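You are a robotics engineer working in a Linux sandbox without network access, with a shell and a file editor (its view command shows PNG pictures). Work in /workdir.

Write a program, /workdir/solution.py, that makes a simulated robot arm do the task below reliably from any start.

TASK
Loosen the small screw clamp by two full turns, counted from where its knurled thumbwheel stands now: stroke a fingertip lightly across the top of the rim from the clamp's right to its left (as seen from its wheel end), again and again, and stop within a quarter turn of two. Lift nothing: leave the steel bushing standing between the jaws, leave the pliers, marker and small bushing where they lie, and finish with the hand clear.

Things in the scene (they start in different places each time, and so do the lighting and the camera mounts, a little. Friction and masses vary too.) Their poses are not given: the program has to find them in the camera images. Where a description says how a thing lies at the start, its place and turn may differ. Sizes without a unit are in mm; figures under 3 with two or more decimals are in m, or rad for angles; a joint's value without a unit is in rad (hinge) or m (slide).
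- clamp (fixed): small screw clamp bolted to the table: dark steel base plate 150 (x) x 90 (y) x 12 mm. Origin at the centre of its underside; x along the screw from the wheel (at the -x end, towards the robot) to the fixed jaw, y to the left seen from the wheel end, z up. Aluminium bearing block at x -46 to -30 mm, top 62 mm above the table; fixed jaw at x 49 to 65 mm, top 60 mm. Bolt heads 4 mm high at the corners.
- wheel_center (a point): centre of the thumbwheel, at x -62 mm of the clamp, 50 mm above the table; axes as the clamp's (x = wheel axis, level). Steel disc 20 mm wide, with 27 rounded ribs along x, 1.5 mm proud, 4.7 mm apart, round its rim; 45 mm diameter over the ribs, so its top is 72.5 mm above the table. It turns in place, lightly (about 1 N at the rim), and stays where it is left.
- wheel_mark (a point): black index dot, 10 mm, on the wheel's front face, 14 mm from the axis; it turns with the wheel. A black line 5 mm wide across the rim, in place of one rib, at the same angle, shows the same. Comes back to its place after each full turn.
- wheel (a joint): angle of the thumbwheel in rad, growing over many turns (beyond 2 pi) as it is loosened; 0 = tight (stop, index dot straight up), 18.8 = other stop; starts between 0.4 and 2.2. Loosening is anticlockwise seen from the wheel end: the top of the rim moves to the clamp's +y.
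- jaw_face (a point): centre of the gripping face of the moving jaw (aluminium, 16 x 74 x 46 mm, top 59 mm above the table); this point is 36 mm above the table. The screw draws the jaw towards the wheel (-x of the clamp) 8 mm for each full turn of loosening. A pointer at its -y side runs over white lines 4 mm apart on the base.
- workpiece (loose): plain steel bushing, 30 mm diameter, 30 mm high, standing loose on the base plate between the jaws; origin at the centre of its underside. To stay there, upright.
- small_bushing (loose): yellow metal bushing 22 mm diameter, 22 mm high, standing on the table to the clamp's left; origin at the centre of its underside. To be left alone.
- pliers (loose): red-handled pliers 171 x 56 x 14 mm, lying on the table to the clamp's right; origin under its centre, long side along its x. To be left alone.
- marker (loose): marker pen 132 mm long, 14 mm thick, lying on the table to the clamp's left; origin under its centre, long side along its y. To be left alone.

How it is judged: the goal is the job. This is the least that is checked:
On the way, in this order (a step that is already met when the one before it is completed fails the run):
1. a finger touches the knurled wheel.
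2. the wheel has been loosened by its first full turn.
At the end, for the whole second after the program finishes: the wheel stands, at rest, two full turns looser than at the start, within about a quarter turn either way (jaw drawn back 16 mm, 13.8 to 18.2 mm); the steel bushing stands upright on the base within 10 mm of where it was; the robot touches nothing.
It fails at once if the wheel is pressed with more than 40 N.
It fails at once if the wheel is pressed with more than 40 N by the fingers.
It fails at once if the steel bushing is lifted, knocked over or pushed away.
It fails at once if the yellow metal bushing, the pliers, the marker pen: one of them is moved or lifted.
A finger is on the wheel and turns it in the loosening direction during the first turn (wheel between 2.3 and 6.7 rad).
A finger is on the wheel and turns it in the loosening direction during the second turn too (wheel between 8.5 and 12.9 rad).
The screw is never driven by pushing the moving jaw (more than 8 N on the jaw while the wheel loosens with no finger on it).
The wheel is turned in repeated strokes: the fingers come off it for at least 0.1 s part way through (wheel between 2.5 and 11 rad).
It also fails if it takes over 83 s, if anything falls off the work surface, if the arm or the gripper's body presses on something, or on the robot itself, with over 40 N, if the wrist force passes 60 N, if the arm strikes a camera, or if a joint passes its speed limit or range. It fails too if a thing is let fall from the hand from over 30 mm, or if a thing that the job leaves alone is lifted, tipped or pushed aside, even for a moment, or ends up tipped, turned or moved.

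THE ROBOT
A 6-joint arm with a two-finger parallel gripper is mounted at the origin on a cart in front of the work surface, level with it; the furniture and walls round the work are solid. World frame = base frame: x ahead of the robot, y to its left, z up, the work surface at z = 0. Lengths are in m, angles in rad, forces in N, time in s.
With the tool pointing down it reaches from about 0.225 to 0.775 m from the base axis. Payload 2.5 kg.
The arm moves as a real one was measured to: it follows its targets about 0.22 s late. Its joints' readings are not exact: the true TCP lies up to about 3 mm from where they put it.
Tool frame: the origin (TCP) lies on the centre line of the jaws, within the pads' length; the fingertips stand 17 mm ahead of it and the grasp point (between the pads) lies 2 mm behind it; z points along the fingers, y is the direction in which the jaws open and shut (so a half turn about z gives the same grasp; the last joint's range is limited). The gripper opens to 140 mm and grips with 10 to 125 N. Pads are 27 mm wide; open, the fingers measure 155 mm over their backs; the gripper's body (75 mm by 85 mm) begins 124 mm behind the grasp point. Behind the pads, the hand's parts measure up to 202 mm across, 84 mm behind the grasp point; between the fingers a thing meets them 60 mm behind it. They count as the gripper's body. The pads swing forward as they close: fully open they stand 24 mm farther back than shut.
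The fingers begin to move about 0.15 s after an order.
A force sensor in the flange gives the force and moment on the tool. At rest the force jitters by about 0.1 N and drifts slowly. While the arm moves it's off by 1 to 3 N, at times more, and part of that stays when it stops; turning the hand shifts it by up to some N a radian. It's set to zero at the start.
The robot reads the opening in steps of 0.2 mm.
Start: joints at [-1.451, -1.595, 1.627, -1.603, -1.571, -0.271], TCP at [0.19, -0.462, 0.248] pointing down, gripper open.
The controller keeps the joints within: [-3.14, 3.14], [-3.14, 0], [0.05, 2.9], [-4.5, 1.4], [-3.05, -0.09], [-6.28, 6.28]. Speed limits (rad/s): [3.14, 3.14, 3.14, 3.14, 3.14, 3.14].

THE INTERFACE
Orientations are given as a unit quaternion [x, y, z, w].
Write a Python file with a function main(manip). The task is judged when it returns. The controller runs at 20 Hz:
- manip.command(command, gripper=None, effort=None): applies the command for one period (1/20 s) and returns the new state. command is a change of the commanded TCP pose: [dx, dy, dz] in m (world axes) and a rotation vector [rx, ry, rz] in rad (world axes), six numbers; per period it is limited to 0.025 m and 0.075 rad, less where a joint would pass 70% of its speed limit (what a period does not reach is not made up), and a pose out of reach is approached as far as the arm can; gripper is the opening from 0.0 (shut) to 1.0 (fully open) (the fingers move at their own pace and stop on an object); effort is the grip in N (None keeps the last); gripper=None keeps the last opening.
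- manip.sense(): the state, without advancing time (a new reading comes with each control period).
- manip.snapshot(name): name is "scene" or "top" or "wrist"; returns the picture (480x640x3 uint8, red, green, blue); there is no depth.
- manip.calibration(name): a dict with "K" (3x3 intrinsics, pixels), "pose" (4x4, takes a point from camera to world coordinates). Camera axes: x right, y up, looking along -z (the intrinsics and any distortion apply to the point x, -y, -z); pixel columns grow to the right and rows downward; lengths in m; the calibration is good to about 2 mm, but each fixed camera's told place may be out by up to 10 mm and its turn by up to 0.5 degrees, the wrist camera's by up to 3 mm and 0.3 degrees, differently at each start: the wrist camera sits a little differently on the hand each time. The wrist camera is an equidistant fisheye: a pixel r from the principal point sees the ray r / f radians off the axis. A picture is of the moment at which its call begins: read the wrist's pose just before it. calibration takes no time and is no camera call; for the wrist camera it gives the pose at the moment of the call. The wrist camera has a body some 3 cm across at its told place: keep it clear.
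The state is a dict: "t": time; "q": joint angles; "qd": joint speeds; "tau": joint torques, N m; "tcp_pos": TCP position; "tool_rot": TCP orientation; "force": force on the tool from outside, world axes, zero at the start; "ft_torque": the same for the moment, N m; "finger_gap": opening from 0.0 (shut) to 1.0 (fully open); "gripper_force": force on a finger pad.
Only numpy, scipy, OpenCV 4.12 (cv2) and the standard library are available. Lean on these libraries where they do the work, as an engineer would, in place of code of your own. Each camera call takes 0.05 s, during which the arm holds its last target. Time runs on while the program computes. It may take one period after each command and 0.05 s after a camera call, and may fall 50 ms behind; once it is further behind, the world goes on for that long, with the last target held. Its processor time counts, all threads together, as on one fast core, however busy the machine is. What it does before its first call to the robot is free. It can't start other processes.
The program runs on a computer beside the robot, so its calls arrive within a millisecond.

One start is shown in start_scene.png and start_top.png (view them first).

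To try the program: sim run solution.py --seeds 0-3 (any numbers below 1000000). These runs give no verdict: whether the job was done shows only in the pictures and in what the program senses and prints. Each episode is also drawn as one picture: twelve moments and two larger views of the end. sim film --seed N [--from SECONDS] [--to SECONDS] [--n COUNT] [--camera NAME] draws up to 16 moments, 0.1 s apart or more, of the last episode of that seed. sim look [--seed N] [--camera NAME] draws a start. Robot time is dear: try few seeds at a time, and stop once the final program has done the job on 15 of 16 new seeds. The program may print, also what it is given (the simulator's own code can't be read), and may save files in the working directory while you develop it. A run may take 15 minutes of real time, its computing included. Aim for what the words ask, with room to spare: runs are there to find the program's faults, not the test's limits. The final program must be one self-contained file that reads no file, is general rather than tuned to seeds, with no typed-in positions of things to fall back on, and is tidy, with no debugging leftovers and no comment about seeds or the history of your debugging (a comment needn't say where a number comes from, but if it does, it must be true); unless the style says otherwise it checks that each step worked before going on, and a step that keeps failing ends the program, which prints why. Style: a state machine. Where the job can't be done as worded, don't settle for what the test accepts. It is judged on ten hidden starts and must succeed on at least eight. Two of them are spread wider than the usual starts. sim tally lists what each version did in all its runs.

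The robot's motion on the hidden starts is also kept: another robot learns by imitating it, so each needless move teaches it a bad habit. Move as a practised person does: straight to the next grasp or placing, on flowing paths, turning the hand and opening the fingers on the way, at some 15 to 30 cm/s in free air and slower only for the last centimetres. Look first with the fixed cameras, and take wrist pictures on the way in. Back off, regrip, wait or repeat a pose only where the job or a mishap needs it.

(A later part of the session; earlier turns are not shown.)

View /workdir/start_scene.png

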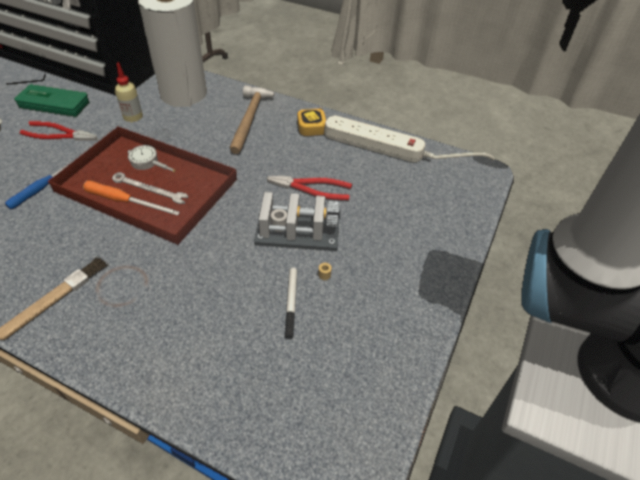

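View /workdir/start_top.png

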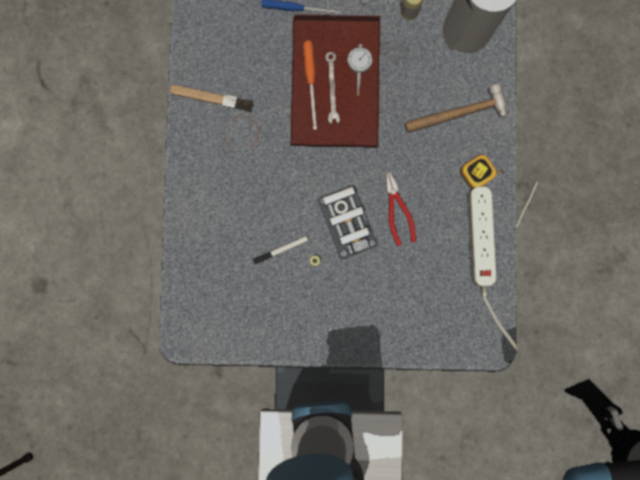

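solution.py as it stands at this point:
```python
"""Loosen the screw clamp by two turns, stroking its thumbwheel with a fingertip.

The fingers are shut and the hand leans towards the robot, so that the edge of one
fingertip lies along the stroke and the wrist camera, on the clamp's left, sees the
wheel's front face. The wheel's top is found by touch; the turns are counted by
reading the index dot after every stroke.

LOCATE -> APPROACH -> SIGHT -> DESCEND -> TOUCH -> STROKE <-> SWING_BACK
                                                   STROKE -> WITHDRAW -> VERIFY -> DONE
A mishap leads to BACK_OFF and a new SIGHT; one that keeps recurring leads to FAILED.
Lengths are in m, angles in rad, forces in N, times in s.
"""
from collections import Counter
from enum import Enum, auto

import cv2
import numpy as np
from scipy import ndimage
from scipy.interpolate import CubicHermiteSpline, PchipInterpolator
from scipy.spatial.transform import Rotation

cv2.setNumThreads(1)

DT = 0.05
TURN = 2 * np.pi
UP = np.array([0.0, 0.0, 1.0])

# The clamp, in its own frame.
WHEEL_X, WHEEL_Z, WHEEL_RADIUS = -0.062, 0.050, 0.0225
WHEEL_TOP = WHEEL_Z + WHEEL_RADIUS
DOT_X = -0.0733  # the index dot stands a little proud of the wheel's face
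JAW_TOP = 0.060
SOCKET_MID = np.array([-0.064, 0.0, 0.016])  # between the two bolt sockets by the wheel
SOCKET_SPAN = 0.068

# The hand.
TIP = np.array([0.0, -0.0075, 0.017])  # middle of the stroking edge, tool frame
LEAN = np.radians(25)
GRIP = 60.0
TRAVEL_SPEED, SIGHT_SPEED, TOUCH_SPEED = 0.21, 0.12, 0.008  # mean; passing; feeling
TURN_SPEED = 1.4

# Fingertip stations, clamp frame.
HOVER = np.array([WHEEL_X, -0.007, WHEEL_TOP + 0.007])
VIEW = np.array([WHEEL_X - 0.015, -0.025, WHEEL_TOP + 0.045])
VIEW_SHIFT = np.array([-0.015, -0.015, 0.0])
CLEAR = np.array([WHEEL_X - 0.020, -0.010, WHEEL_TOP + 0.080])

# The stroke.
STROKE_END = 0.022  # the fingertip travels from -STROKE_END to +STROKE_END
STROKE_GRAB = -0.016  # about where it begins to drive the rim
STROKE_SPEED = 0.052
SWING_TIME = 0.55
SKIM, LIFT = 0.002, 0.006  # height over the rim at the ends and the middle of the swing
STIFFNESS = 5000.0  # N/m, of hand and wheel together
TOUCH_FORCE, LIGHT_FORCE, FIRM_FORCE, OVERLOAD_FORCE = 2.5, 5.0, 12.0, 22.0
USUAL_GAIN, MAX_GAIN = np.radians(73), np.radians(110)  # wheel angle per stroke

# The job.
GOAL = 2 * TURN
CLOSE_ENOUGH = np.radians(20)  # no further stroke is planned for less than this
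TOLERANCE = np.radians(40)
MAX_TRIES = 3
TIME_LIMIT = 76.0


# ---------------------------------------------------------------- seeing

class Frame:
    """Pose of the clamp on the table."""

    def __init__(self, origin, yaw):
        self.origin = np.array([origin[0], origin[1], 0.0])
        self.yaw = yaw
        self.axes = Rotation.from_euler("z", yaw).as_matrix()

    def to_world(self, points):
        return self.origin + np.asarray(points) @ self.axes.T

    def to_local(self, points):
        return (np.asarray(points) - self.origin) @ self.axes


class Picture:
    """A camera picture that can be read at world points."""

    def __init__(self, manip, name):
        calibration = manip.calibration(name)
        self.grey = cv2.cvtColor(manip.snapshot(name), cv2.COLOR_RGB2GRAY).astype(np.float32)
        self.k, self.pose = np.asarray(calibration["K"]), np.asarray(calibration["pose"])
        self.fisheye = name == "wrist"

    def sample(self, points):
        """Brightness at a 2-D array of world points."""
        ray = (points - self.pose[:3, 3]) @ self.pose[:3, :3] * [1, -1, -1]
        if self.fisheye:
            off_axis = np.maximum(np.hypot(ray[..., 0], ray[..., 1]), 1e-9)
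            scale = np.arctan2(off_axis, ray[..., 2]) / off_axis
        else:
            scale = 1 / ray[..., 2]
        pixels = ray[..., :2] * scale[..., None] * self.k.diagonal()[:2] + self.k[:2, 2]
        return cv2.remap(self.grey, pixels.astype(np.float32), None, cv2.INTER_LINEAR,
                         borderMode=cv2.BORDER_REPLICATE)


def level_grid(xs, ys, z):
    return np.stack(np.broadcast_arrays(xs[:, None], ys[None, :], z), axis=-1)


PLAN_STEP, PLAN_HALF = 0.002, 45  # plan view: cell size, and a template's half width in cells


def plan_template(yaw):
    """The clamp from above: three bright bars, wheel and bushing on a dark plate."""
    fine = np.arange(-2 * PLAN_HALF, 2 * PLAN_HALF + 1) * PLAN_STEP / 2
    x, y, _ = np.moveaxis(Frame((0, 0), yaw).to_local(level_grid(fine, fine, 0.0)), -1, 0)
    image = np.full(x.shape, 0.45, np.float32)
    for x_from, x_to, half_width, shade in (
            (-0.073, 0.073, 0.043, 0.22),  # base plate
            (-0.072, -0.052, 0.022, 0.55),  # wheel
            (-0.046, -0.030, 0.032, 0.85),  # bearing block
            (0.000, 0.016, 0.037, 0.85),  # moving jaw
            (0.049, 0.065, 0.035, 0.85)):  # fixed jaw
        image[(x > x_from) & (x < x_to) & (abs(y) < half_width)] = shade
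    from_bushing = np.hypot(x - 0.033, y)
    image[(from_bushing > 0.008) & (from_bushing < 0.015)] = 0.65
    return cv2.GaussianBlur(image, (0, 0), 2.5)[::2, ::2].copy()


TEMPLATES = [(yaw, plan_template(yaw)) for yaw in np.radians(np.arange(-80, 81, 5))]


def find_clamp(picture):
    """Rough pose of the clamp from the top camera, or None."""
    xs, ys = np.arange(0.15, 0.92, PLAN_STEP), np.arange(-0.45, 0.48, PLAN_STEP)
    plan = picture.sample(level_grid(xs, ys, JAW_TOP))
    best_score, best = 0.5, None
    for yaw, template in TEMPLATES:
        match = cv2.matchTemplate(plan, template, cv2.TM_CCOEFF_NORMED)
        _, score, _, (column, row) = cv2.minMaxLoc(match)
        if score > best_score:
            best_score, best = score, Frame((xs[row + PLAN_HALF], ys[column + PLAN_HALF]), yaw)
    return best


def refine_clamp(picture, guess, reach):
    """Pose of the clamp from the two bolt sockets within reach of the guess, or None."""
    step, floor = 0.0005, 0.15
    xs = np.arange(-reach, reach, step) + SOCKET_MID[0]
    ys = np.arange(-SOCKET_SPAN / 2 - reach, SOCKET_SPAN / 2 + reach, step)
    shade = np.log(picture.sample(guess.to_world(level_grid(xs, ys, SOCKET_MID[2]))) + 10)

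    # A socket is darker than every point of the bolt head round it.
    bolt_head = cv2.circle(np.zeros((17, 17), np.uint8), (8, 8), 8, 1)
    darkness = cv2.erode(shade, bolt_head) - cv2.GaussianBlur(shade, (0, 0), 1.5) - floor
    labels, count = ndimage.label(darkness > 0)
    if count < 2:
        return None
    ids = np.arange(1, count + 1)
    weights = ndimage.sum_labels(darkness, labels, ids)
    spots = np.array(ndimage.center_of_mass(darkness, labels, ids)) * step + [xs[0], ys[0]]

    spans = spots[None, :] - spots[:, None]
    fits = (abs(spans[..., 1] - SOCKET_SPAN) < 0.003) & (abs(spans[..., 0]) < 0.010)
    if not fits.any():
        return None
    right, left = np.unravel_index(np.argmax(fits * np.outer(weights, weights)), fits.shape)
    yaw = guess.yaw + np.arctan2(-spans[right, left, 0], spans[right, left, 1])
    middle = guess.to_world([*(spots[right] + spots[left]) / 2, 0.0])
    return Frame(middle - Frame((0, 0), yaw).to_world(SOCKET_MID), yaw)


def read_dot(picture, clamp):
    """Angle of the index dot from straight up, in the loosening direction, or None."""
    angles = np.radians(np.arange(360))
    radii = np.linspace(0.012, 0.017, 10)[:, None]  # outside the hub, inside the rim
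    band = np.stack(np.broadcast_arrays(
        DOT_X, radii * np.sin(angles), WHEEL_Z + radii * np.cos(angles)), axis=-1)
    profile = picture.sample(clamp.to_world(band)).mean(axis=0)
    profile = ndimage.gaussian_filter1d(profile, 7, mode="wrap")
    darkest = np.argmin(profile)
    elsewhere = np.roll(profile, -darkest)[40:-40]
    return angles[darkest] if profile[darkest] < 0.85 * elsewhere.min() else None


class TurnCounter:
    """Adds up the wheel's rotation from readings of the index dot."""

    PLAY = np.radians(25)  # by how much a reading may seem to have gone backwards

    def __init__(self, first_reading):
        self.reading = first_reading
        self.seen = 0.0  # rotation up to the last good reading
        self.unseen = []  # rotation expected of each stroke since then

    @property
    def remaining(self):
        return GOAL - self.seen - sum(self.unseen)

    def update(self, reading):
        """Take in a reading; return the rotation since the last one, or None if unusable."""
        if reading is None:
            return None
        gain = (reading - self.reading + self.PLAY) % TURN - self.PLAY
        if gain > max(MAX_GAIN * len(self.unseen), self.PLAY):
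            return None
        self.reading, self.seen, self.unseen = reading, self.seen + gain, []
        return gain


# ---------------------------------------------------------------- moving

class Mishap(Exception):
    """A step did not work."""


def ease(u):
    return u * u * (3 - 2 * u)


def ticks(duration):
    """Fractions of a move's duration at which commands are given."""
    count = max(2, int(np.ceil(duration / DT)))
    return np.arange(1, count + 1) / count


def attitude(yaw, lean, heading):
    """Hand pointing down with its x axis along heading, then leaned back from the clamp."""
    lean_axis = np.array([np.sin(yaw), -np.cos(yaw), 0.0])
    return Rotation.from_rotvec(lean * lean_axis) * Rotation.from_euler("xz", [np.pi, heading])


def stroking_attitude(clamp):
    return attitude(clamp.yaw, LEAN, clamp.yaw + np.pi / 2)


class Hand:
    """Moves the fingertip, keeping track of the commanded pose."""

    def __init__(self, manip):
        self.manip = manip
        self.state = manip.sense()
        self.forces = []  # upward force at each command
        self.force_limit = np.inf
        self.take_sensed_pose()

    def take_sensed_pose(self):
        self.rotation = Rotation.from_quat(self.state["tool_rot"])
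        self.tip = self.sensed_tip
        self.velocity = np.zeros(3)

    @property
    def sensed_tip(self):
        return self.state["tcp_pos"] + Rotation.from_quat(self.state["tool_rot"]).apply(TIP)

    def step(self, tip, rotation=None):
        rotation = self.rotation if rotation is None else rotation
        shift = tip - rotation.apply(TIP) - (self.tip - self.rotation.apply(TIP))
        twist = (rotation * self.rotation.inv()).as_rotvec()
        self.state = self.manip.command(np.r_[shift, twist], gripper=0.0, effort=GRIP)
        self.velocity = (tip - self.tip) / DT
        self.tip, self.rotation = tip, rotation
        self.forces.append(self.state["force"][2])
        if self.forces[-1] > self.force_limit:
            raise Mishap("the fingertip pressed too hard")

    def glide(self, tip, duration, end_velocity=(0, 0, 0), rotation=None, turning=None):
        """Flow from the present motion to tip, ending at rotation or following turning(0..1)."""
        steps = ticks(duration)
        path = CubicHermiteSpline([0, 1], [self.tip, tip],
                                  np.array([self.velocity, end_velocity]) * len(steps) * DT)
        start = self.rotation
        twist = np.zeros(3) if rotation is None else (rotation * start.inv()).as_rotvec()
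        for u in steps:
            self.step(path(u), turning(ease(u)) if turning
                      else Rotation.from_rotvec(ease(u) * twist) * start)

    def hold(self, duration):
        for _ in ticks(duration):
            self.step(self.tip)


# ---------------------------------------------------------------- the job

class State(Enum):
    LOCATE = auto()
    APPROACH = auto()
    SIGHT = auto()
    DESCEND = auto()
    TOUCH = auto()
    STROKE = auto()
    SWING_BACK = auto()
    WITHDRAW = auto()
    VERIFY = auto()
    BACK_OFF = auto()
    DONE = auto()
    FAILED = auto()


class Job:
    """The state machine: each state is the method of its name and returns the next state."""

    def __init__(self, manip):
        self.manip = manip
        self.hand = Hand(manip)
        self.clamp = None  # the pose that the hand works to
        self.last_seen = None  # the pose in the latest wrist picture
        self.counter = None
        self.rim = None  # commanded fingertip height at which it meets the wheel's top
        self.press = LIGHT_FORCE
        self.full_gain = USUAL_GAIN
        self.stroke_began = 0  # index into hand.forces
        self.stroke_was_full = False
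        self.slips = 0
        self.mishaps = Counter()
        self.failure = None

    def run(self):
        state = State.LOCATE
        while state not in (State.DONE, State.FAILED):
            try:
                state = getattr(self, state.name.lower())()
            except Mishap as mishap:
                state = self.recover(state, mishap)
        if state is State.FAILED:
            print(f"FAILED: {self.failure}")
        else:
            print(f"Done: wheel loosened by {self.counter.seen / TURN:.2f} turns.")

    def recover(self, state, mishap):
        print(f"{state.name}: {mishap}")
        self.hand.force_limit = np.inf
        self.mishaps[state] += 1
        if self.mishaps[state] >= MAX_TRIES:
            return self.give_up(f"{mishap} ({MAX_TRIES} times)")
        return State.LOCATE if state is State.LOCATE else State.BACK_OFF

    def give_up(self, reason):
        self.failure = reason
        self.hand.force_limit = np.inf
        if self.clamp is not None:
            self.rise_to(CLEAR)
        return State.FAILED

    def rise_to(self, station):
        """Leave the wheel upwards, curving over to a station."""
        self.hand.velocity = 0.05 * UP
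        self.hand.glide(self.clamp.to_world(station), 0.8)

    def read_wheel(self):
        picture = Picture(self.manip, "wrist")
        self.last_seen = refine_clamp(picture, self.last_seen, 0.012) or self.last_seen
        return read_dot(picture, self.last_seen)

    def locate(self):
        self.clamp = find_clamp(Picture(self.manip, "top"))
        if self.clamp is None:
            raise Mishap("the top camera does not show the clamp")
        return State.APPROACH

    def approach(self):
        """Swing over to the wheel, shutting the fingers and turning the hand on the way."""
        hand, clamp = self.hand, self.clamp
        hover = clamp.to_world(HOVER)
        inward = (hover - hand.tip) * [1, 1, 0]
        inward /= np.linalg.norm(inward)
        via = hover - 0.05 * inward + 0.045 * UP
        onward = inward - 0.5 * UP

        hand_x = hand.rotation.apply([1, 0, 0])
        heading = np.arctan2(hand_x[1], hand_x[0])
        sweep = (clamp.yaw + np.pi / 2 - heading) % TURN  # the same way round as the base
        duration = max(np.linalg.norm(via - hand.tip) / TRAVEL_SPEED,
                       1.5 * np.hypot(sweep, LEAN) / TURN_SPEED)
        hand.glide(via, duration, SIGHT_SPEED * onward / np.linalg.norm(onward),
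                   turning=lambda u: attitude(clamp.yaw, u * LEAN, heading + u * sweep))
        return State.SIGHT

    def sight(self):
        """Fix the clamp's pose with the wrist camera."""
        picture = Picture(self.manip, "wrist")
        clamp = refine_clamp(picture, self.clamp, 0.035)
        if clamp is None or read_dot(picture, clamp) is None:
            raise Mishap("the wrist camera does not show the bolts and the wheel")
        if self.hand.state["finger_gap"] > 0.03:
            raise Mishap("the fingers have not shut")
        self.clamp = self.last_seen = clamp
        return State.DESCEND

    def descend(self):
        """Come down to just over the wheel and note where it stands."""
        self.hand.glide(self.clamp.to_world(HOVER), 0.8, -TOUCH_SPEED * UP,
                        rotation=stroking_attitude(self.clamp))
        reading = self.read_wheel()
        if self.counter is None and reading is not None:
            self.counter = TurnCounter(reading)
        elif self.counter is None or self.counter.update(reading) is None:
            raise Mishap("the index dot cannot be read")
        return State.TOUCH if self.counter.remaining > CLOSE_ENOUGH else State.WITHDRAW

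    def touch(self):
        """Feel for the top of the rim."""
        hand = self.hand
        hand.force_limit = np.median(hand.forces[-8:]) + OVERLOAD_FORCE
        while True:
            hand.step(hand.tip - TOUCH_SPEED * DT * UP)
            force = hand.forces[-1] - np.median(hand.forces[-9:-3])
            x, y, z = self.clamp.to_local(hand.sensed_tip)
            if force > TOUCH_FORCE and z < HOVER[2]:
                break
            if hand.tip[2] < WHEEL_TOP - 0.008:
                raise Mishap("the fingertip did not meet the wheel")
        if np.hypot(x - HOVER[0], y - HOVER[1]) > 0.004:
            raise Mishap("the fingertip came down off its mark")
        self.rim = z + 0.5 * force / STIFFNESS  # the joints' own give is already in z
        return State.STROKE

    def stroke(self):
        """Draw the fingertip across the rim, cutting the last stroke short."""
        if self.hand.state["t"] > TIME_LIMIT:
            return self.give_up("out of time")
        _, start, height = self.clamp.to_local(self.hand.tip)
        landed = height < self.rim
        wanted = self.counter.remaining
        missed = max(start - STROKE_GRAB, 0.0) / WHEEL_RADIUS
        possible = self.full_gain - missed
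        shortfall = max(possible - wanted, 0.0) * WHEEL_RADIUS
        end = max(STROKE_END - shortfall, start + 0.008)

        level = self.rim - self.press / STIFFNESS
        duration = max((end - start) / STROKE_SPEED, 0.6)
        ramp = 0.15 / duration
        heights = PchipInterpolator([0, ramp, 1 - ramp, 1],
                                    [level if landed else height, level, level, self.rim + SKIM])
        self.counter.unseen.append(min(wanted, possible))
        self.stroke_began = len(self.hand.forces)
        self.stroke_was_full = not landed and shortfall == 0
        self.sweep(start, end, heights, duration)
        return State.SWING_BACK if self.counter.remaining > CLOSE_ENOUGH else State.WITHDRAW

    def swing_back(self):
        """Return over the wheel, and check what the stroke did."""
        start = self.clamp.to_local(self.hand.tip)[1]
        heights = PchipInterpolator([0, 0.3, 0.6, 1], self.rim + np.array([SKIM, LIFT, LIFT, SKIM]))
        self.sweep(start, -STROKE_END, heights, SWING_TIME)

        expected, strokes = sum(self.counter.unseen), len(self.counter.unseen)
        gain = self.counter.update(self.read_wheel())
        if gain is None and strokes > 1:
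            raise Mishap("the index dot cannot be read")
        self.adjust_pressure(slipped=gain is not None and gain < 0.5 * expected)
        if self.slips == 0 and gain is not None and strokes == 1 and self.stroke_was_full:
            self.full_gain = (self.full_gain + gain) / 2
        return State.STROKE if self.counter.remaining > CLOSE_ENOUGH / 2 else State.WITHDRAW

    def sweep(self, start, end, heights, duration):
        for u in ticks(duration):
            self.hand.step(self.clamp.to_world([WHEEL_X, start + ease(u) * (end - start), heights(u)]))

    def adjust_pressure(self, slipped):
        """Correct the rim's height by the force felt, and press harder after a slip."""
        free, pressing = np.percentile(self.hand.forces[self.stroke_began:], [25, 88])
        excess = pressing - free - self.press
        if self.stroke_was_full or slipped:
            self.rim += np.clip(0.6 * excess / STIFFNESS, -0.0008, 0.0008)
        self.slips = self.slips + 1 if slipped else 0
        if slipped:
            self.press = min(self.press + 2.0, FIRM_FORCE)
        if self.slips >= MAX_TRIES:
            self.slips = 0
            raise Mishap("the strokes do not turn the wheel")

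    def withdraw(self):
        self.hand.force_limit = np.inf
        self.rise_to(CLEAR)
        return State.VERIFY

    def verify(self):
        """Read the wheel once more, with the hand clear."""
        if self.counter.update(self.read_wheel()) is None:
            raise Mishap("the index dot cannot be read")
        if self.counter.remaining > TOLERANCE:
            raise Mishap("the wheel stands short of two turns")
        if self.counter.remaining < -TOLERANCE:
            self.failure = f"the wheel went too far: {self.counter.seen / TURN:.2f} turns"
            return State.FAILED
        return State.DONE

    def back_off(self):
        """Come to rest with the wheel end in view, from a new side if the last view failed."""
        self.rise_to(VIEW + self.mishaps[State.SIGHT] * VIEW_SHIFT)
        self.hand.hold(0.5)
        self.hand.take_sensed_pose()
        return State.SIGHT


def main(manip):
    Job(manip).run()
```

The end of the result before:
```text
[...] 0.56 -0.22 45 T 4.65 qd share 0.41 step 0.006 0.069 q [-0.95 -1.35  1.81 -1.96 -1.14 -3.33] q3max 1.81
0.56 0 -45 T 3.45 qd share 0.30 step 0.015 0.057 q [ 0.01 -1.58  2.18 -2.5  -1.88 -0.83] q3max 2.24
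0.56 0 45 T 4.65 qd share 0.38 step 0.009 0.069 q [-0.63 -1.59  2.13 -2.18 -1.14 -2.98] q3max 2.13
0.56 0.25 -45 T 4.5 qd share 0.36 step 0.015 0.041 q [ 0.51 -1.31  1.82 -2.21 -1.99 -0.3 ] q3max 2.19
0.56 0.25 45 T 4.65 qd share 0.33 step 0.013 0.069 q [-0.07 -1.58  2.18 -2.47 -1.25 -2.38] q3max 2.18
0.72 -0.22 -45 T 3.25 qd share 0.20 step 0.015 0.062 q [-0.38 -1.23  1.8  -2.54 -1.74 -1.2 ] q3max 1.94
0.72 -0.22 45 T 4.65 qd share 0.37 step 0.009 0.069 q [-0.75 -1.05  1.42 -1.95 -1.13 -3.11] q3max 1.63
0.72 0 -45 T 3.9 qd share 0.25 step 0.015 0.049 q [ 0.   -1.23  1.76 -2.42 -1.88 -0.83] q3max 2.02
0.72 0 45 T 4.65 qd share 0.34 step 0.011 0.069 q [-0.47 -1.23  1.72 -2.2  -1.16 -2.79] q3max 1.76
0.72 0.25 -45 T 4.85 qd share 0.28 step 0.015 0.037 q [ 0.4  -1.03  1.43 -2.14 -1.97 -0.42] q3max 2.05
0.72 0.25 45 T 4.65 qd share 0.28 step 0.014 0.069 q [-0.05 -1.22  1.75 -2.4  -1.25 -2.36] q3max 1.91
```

```bash
cd /workdir; cat > dev/inj.py <<'E'

_n=Counter(); _rc,_rd,_st=refine_clamp,read_dot,Job.stroke
def refine_clamp(*a):
    _n['rc']+=1; return None if _n['rc']==1 else _rc(*a)
def read_dot(*a):
    return None if _n['st'] in (5,6) and _n.update(['rd']) is None and _n['rd']<=2 else _rd(*a)
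def _stroke(self):
    _n['st']+=1
    if _n['st']==2: self.rim+=.002
    if _n['st']==9: self.hand.force_limit-=19
    return _st(self)
Job.stroke=_stroke
E
cat solution.py dev/inj.py dev/wrap.py > dev/faults.py; sim run dev/faults.py --seeds 3; python3 dev/ana.py 4
```

View /workdir/dev/p.png

```text
seed 3: ran (31.3 s)
  peaks (forces smoothed over 0.04 s; joint_speed as a share of its limit): {'wrist_N': 12.23, 'joint_speed': 0.3}
  printed:
    SIGHT: the wrist camera does not show the bolts and the wheel
    SWING_BACK: the index dot cannot be read
    STROKE: the fingertip pressed too hard
    Done: wheel loosened by 1.99 turns.
    saved 4
seed 3 drawn, picture: /workdir/pics/film_8_3.png
1 run
--- 4 clamp 0.623 0.013 -0.6 coarse err [-0.7 -8.5 -4.4] refit [(-0.3, 0.3), (0.1, 0.4), (0.3, -0.1), (0.0, -0.1)] nofit 0
 dot [106, 108, 108, 159, 160, 159, 234, 319, 35, 35, 34, 90, 169, 200, 204, 257, 340, 60, 106] worst ratio 0.39
 gains [51, 1, 0, 74, 0, 160, 56, 78, 36, 53, 83, 80, 45] rim [73.3, 73.3, 74.8, 74.0, 73.5, 73.3, 73.2, 73.2, 73.1, 73.2, 73.2, 73.0, 73.0, 73.0] press 9.0
 jaw travel 15.8 times [('locate', 0.0), ('approach', 2.95), ('back_off', 4.3), ('sight', 4.3), ('descend', 5.15), ('touch', 6.25), ('back_off', 16.0), ('sight', 16.0), ('descend', 16.85), ('touch', 18.0), ('back_off', 22.4), ('sight', 22.4), ('descend', 23.25), ('touch', 24.4), ('withdraw', 29.95), ('verify', 29.95)]
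```

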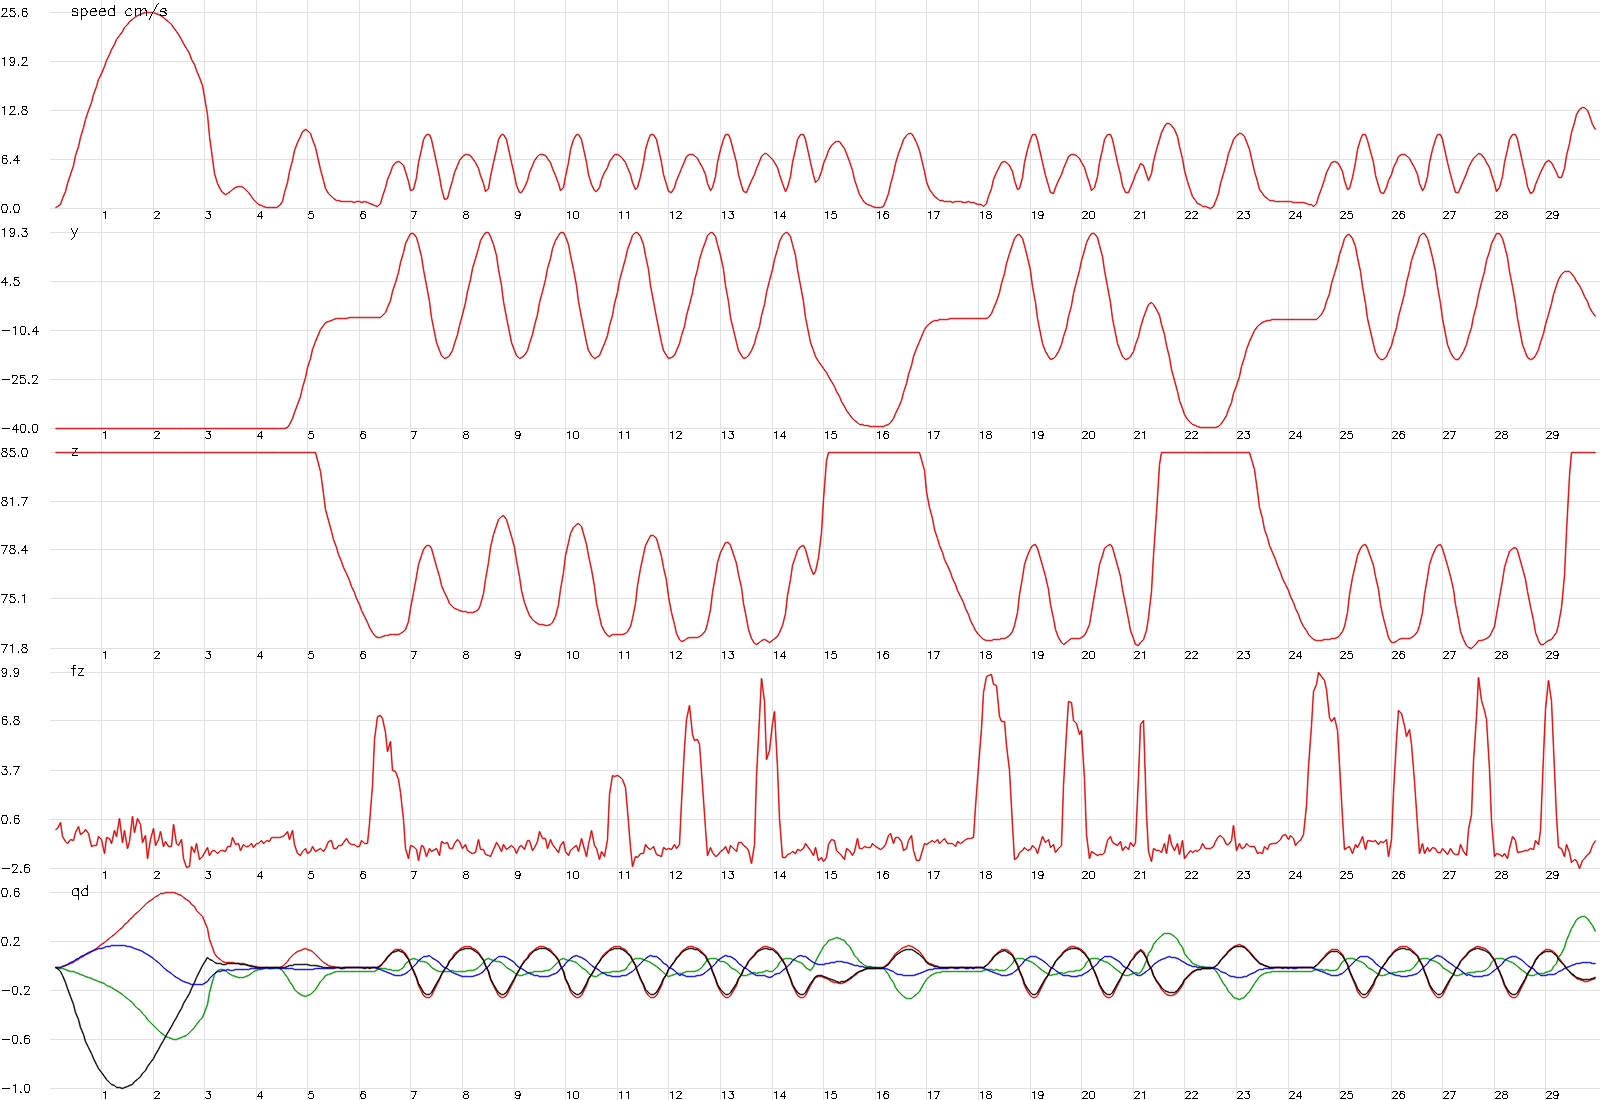

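```bash
cd /workdir; python3 - <<'E'
s=open('solution.py').read()
def rep(a,b):
    global s
    assert s.count(a)==1,a
    s=s.replace(a,b)
rep("abs(spans[..., 0]) < 0.010","abs(spans[..., 0]) < 0.014")
rep('''TRAVEL_SPEED, SIGHT_SPEED, TOUCH_SPEED = 0.21, 0.12, 0.008  # mean; passing; feeling
TURN_SPEED = 1.4
''','''TRAVEL_SPEED = 0.21  # mean, on the way to the clamp
SIGHT_SPEED = 0.12  # while taking the first wrist picture
TOUCH_SPEED = 0.008  # while feeling for the rim
TURN_SPEED = 1.4  # peak, of the hand's rotation
''')
rep('''        landed = height < self.rim
''','''        landed = height < self.rim  # a stroke that follows TOUCH begins on the rim
''')
rep('''        for u in ticks(duration):
            self.hand.step(self.clamp.to_world([WHEEL_X, start + ease(u) * (end - start), heights(u)]))
''','''        """Move across the wheel from y = start to y = end, at the given heights(0..1)."""
        for u in ticks(duration):
            y = start + ease(u) * (end - start)
            self.hand.step(self.clamp.to_world([WHEEL_X, y, heights(u)]))
''')
rep('''        heights = PchipInterpolator([0, 0.3, 0.6, 1], self.rim + np.array([SKIM, LIFT, LIFT, SKIM]))
''','''        heights = PchipInterpolator([0, 0.3, 0.6, 1],
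                                    self.rim + np.array([SKIM, LIFT, LIFT, SKIM]))
''')
rep('''    def locate(self):
''','''    def locate(self):
        """Find the clamp with the top camera."""
''')
rep('''    def withdraw(self):
''','''    def withdraw(self):
        """Lift the hand clear."""
''')
open('solution.py','w').write(s)
E
sim run solution.py --seeds 100-103
```

```text
seed 100: ran (21.0 s)
  peaks (forces smoothed over 0.04 s; joint_speed as a share of its limit): {'wrist_N': 8.23, 'joint_speed': 0.33}
  printed:
    Done: wheel loosened by 2.00 turns.
seed 101: ran (20.95 s, 0.05 s of it while the program computed)
  peaks (forces smoothed over 0.04 s; joint_speed as a share of its limit): {'wrist_N': 8.12, 'joint_speed': 0.34}
  printed:
    Done: wheel loosened by 1.94 turns.
seed 102: ran (20.8 s, 0.05 s of it while the program computed)
  peaks (forces smoothed over 0.04 s; joint_speed as a share of its limit): {'wrist_N': 11.02, 'joint_speed': 0.31}
  printed:
    Done: wheel loosened by 2.01 turns.
seed 103: ran (20.5 s)
  peaks (forces smoothed over 0.04 s; joint_speed as a share of its limit): {'wrist_N': 9.49, 'joint_speed': 0.28}
  printed:
    Done: wheel loosened by 2.01 turns.
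seed 100 drawn, picture: /workdir/pics/film_12_100.png
seed 101 drawn, picture: /workdir/pics/film_12_101.png
seed 102 drawn, picture: /workdir/pics/film_12_102.png
seed 103 drawn, picture: /workdir/pics/film_12_103.png
4 run
```

View /workdir/pics/film_12_101.png

```bash
cd /workdir; sim film --seed 101 --from 5 --to 8 --n 16 --camera wrist
```

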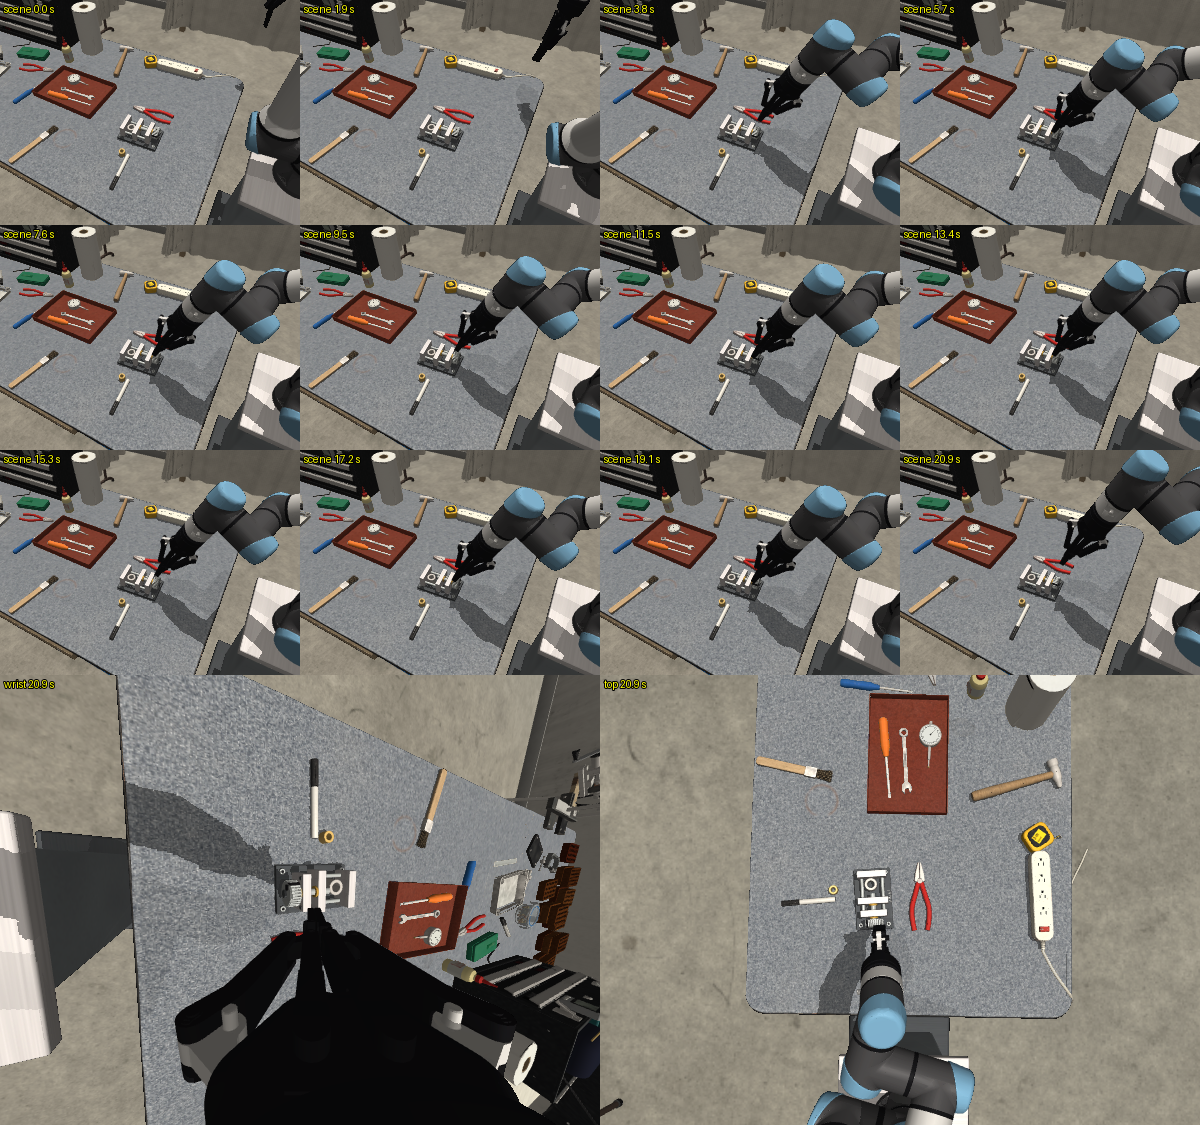

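```text
picture: /workdir/pics/part_0_101.png
```

View /workdir/pics/part_0_101.png

```bash
cd /workdir; sim run solution.py --seeds 104-109 | grep -v picture
```

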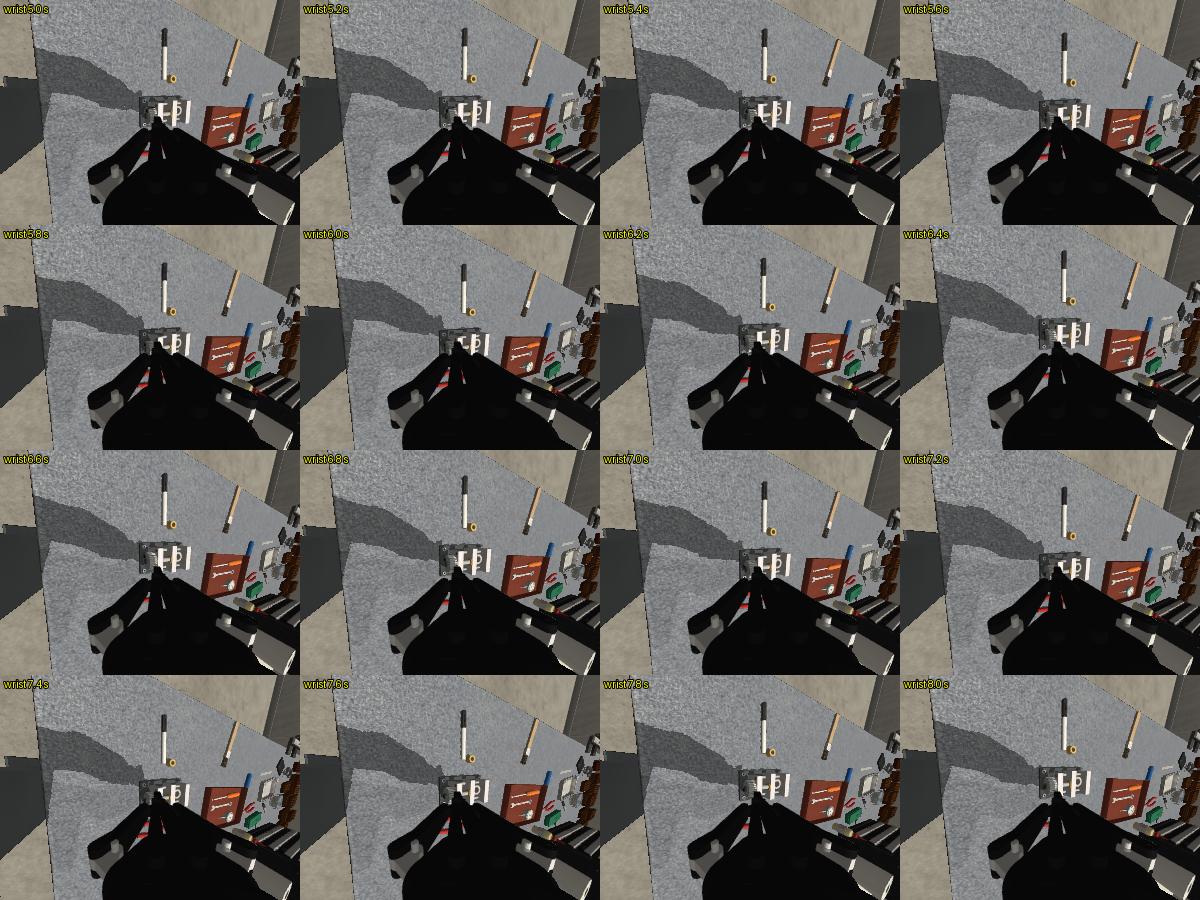

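```text
seed 104: ran (21.71 s, 0.06 s of it while the program computed)
  peaks (forces smoothed over 0.04 s; joint_speed as a share of its limit): {'wrist_N': 9.51, 'joint_speed': 0.31}
  printed:
    Done: wheel loosened by 2.01 turns.
seed 105: ran (20.75 s)
  peaks (forces smoothed over 0.04 s; joint_speed as a share of its limit): {'wrist_N': 8.6, 'joint_speed': 0.34}
  printed:
    Done: wheel loosened by 1.99 turns.
seed 106: ran (20.85 s, 0.05 s of it while the program computed)
  peaks (forces smoothed over 0.04 s; joint_speed as a share of its limit): {'wrist_N': 9.67, 'joint_speed': 0.38}
  printed:
    Done: wheel loosened by 2.01 turns.
seed 107: ran (20.96 s, 0.06 s of it while the program computed)
  peaks (forces smoothed over 0.04 s; joint_speed as a share of its limit): {'wrist_N': 9.89, 'joint_speed': 0.36}
  printed:
    Done: wheel loosened by 1.97 turns.
seed 108: ran (22.1 s)
  peaks (forces smoothed over 0.04 s; joint_speed as a share of its limit): {'wrist_N': 9.85, 'joint_speed': 0.35}
  printed:
    Done: wheel loosened by 2.01 turns.
seed 109: ran (20.6 s)
  peaks (forces smoothed over 0.04 s; joint_speed as a share of its limit): {'wrist_N': 8.04, 'joint_speed': 0.29}
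  printed:
    Done: wheel loosened by 2.00 turns.
6 run
```

```bash
cd /workdir; sim run solution.py --seeds 110-115 | grep -v picture; sim tally
python3 - <<'E'
import cv2,numpy as np,glob
z=[]
for s in range(100,116):
    f=glob.glob(f'pics/film_*_{s}.png')
    if not f: print('no picture',s); continue
    c=cv2.resize(cv2.imread(f[-1])[850:930,260:370],None,fx=3.6,fy=3.6,interpolation=cv2.INTER_CUBIC);cv2.putText(c,str(s),(4,20),0,.7,(0,255,255),2);z.append(c)
z+=[z[0]*0]*(-len(z)%4)
cv2.imwrite('dev/m.png',np.vstack([np.hstack(z[i:i+4]) for i in range(0,len(z),4)]))
E
```

View /workdir/dev/m.png

```text
seed 110: ran (20.8 s)
  peaks (forces smoothed over 0.04 s; joint_speed as a share of its limit): {'wrist_N': 8.07, 'joint_speed': 0.3}
  printed:
    Done: wheel loosened by 1.99 turns.
seed 111: ran (21.0 s)
  peaks (forces smoothed over 0.04 s; joint_speed as a share of its limit): {'wrist_N': 9.92, 'joint_speed': 0.36}
  printed:
    Done: wheel loosened by 1.99 turns.
seed 112: ran (20.45 s)
  peaks (forces smoothed over 0.04 s; joint_speed as a share of its limit): {'wrist_N': 10.84, 'joint_speed': 0.28}
  printed:
    Done: wheel loosened by 2.00 turns.
seed 113: ran (20.8 s)
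  peaks (forces smoothed over 0.04 s; joint_speed as a share of its limit): {'wrist_N': 9.17, 'joint_speed': 0.36}
  printed:
    Done: wheel loosened by 2.01 turns.
seed 114: ran (20.8 s)
  peaks (forces smoothed over 0.04 s; joint_speed as a share of its limit): {'wrist_N': 9.22, 'joint_speed': 0.37}
  printed:
    Done: wheel loosened by 1.94 turns.
seed 115: ran (21.0 s)
  peaks (forces smoothed over 0.04 s; joint_speed as a share of its limit): {'wrist_N': 10.14, 'joint_speed': 0.34}
  printed:
    Done: wheel loosened by 2.01 turns.
6 run
version 1, dev/cap.py: 1 runs, on seeds 0; peak wrist force 0 N, highest fall 0 mm, largest shift of a thing to be left alone 0 mm
version 2, dev/e1.py: 1 runs, on seeds 0; peak wrist force 0 N, highest fall 0 mm, largest shift of a thing to be left alone 0 mm
version 3, dev/e2.py: 1 runs, on seeds 1; peak wrist force 8 N, highest fall 0 mm, largest shift of a thing to be left alone 0 mm
version 4, dev/rec.py: 4 runs, on seeds 2,6,8,11; peak wrist force 10 N, highest fall 0 mm, largest shift of a thing to be left alone 0 mm
version 5, dev/faults.py: 1 runs, on seeds 3; peak wrist force 12 N, highest fall 0 mm, largest shift of a thing to be left alone 0 mm
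version 6, solution.py as it stands: 16 runs, on seeds 100-115; peak wrist force 11 N, highest fall 0 mm, largest shift of a thing to be left alone 0 mm
```

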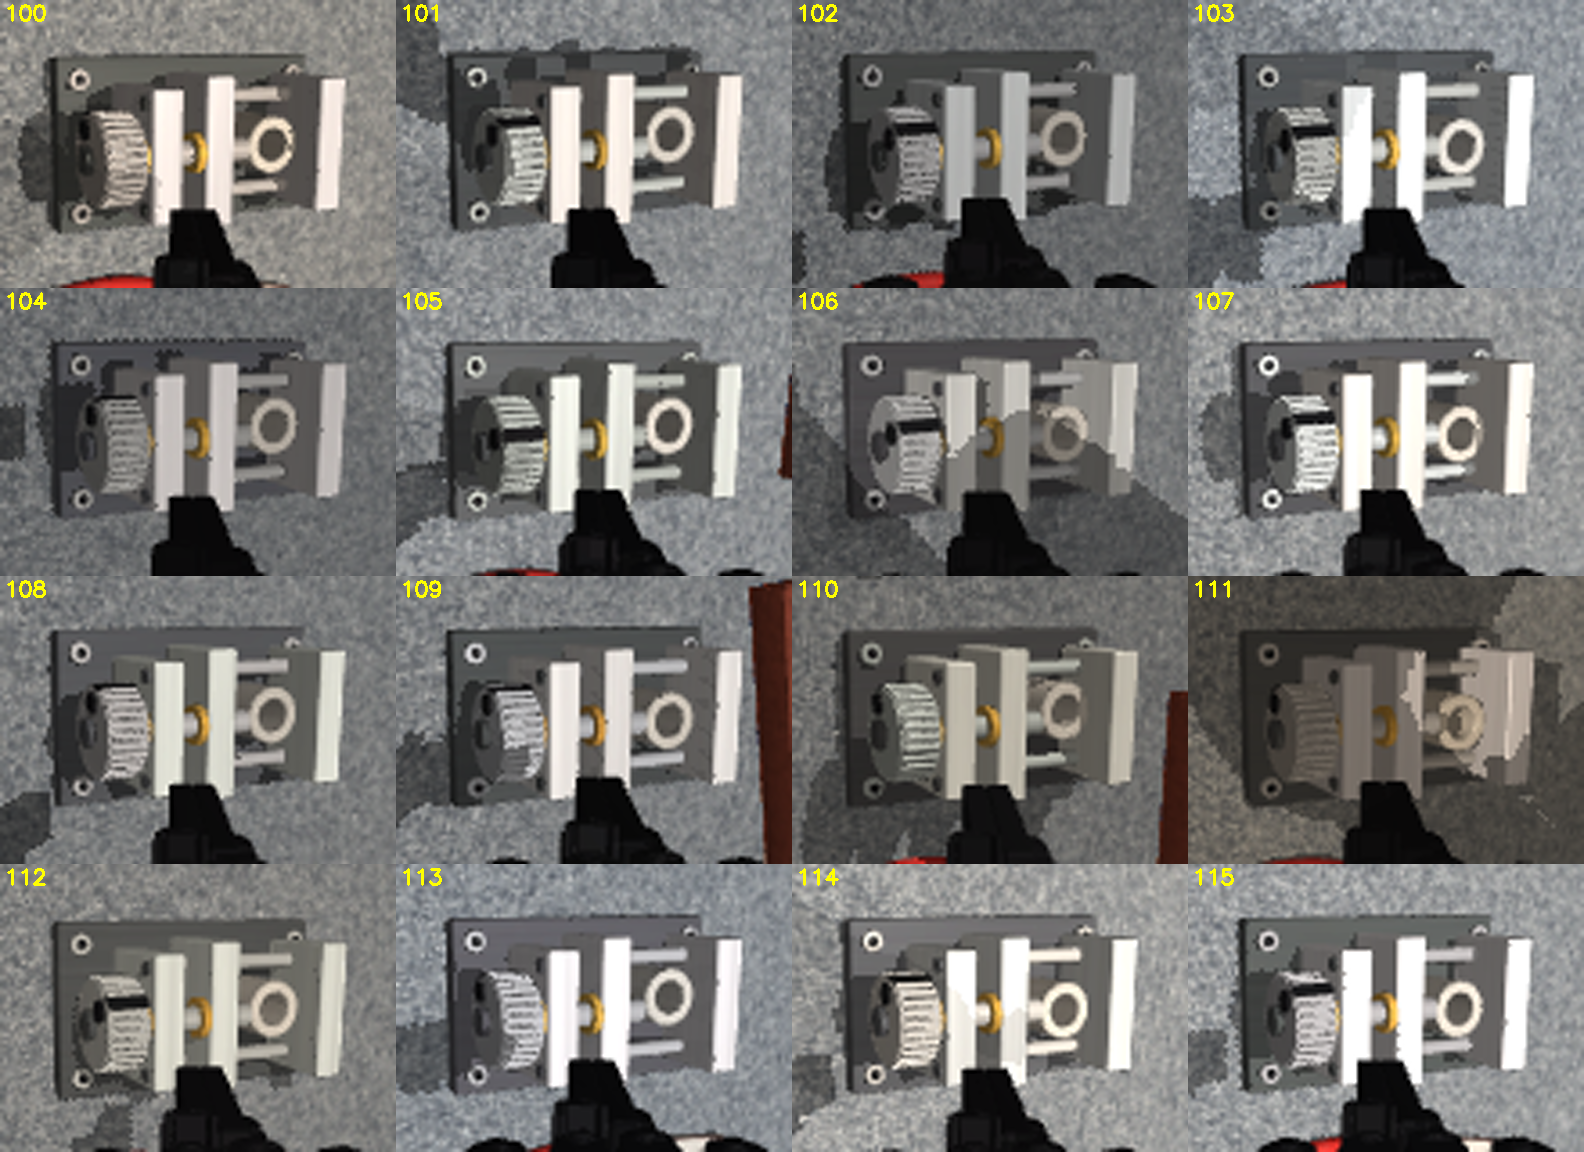

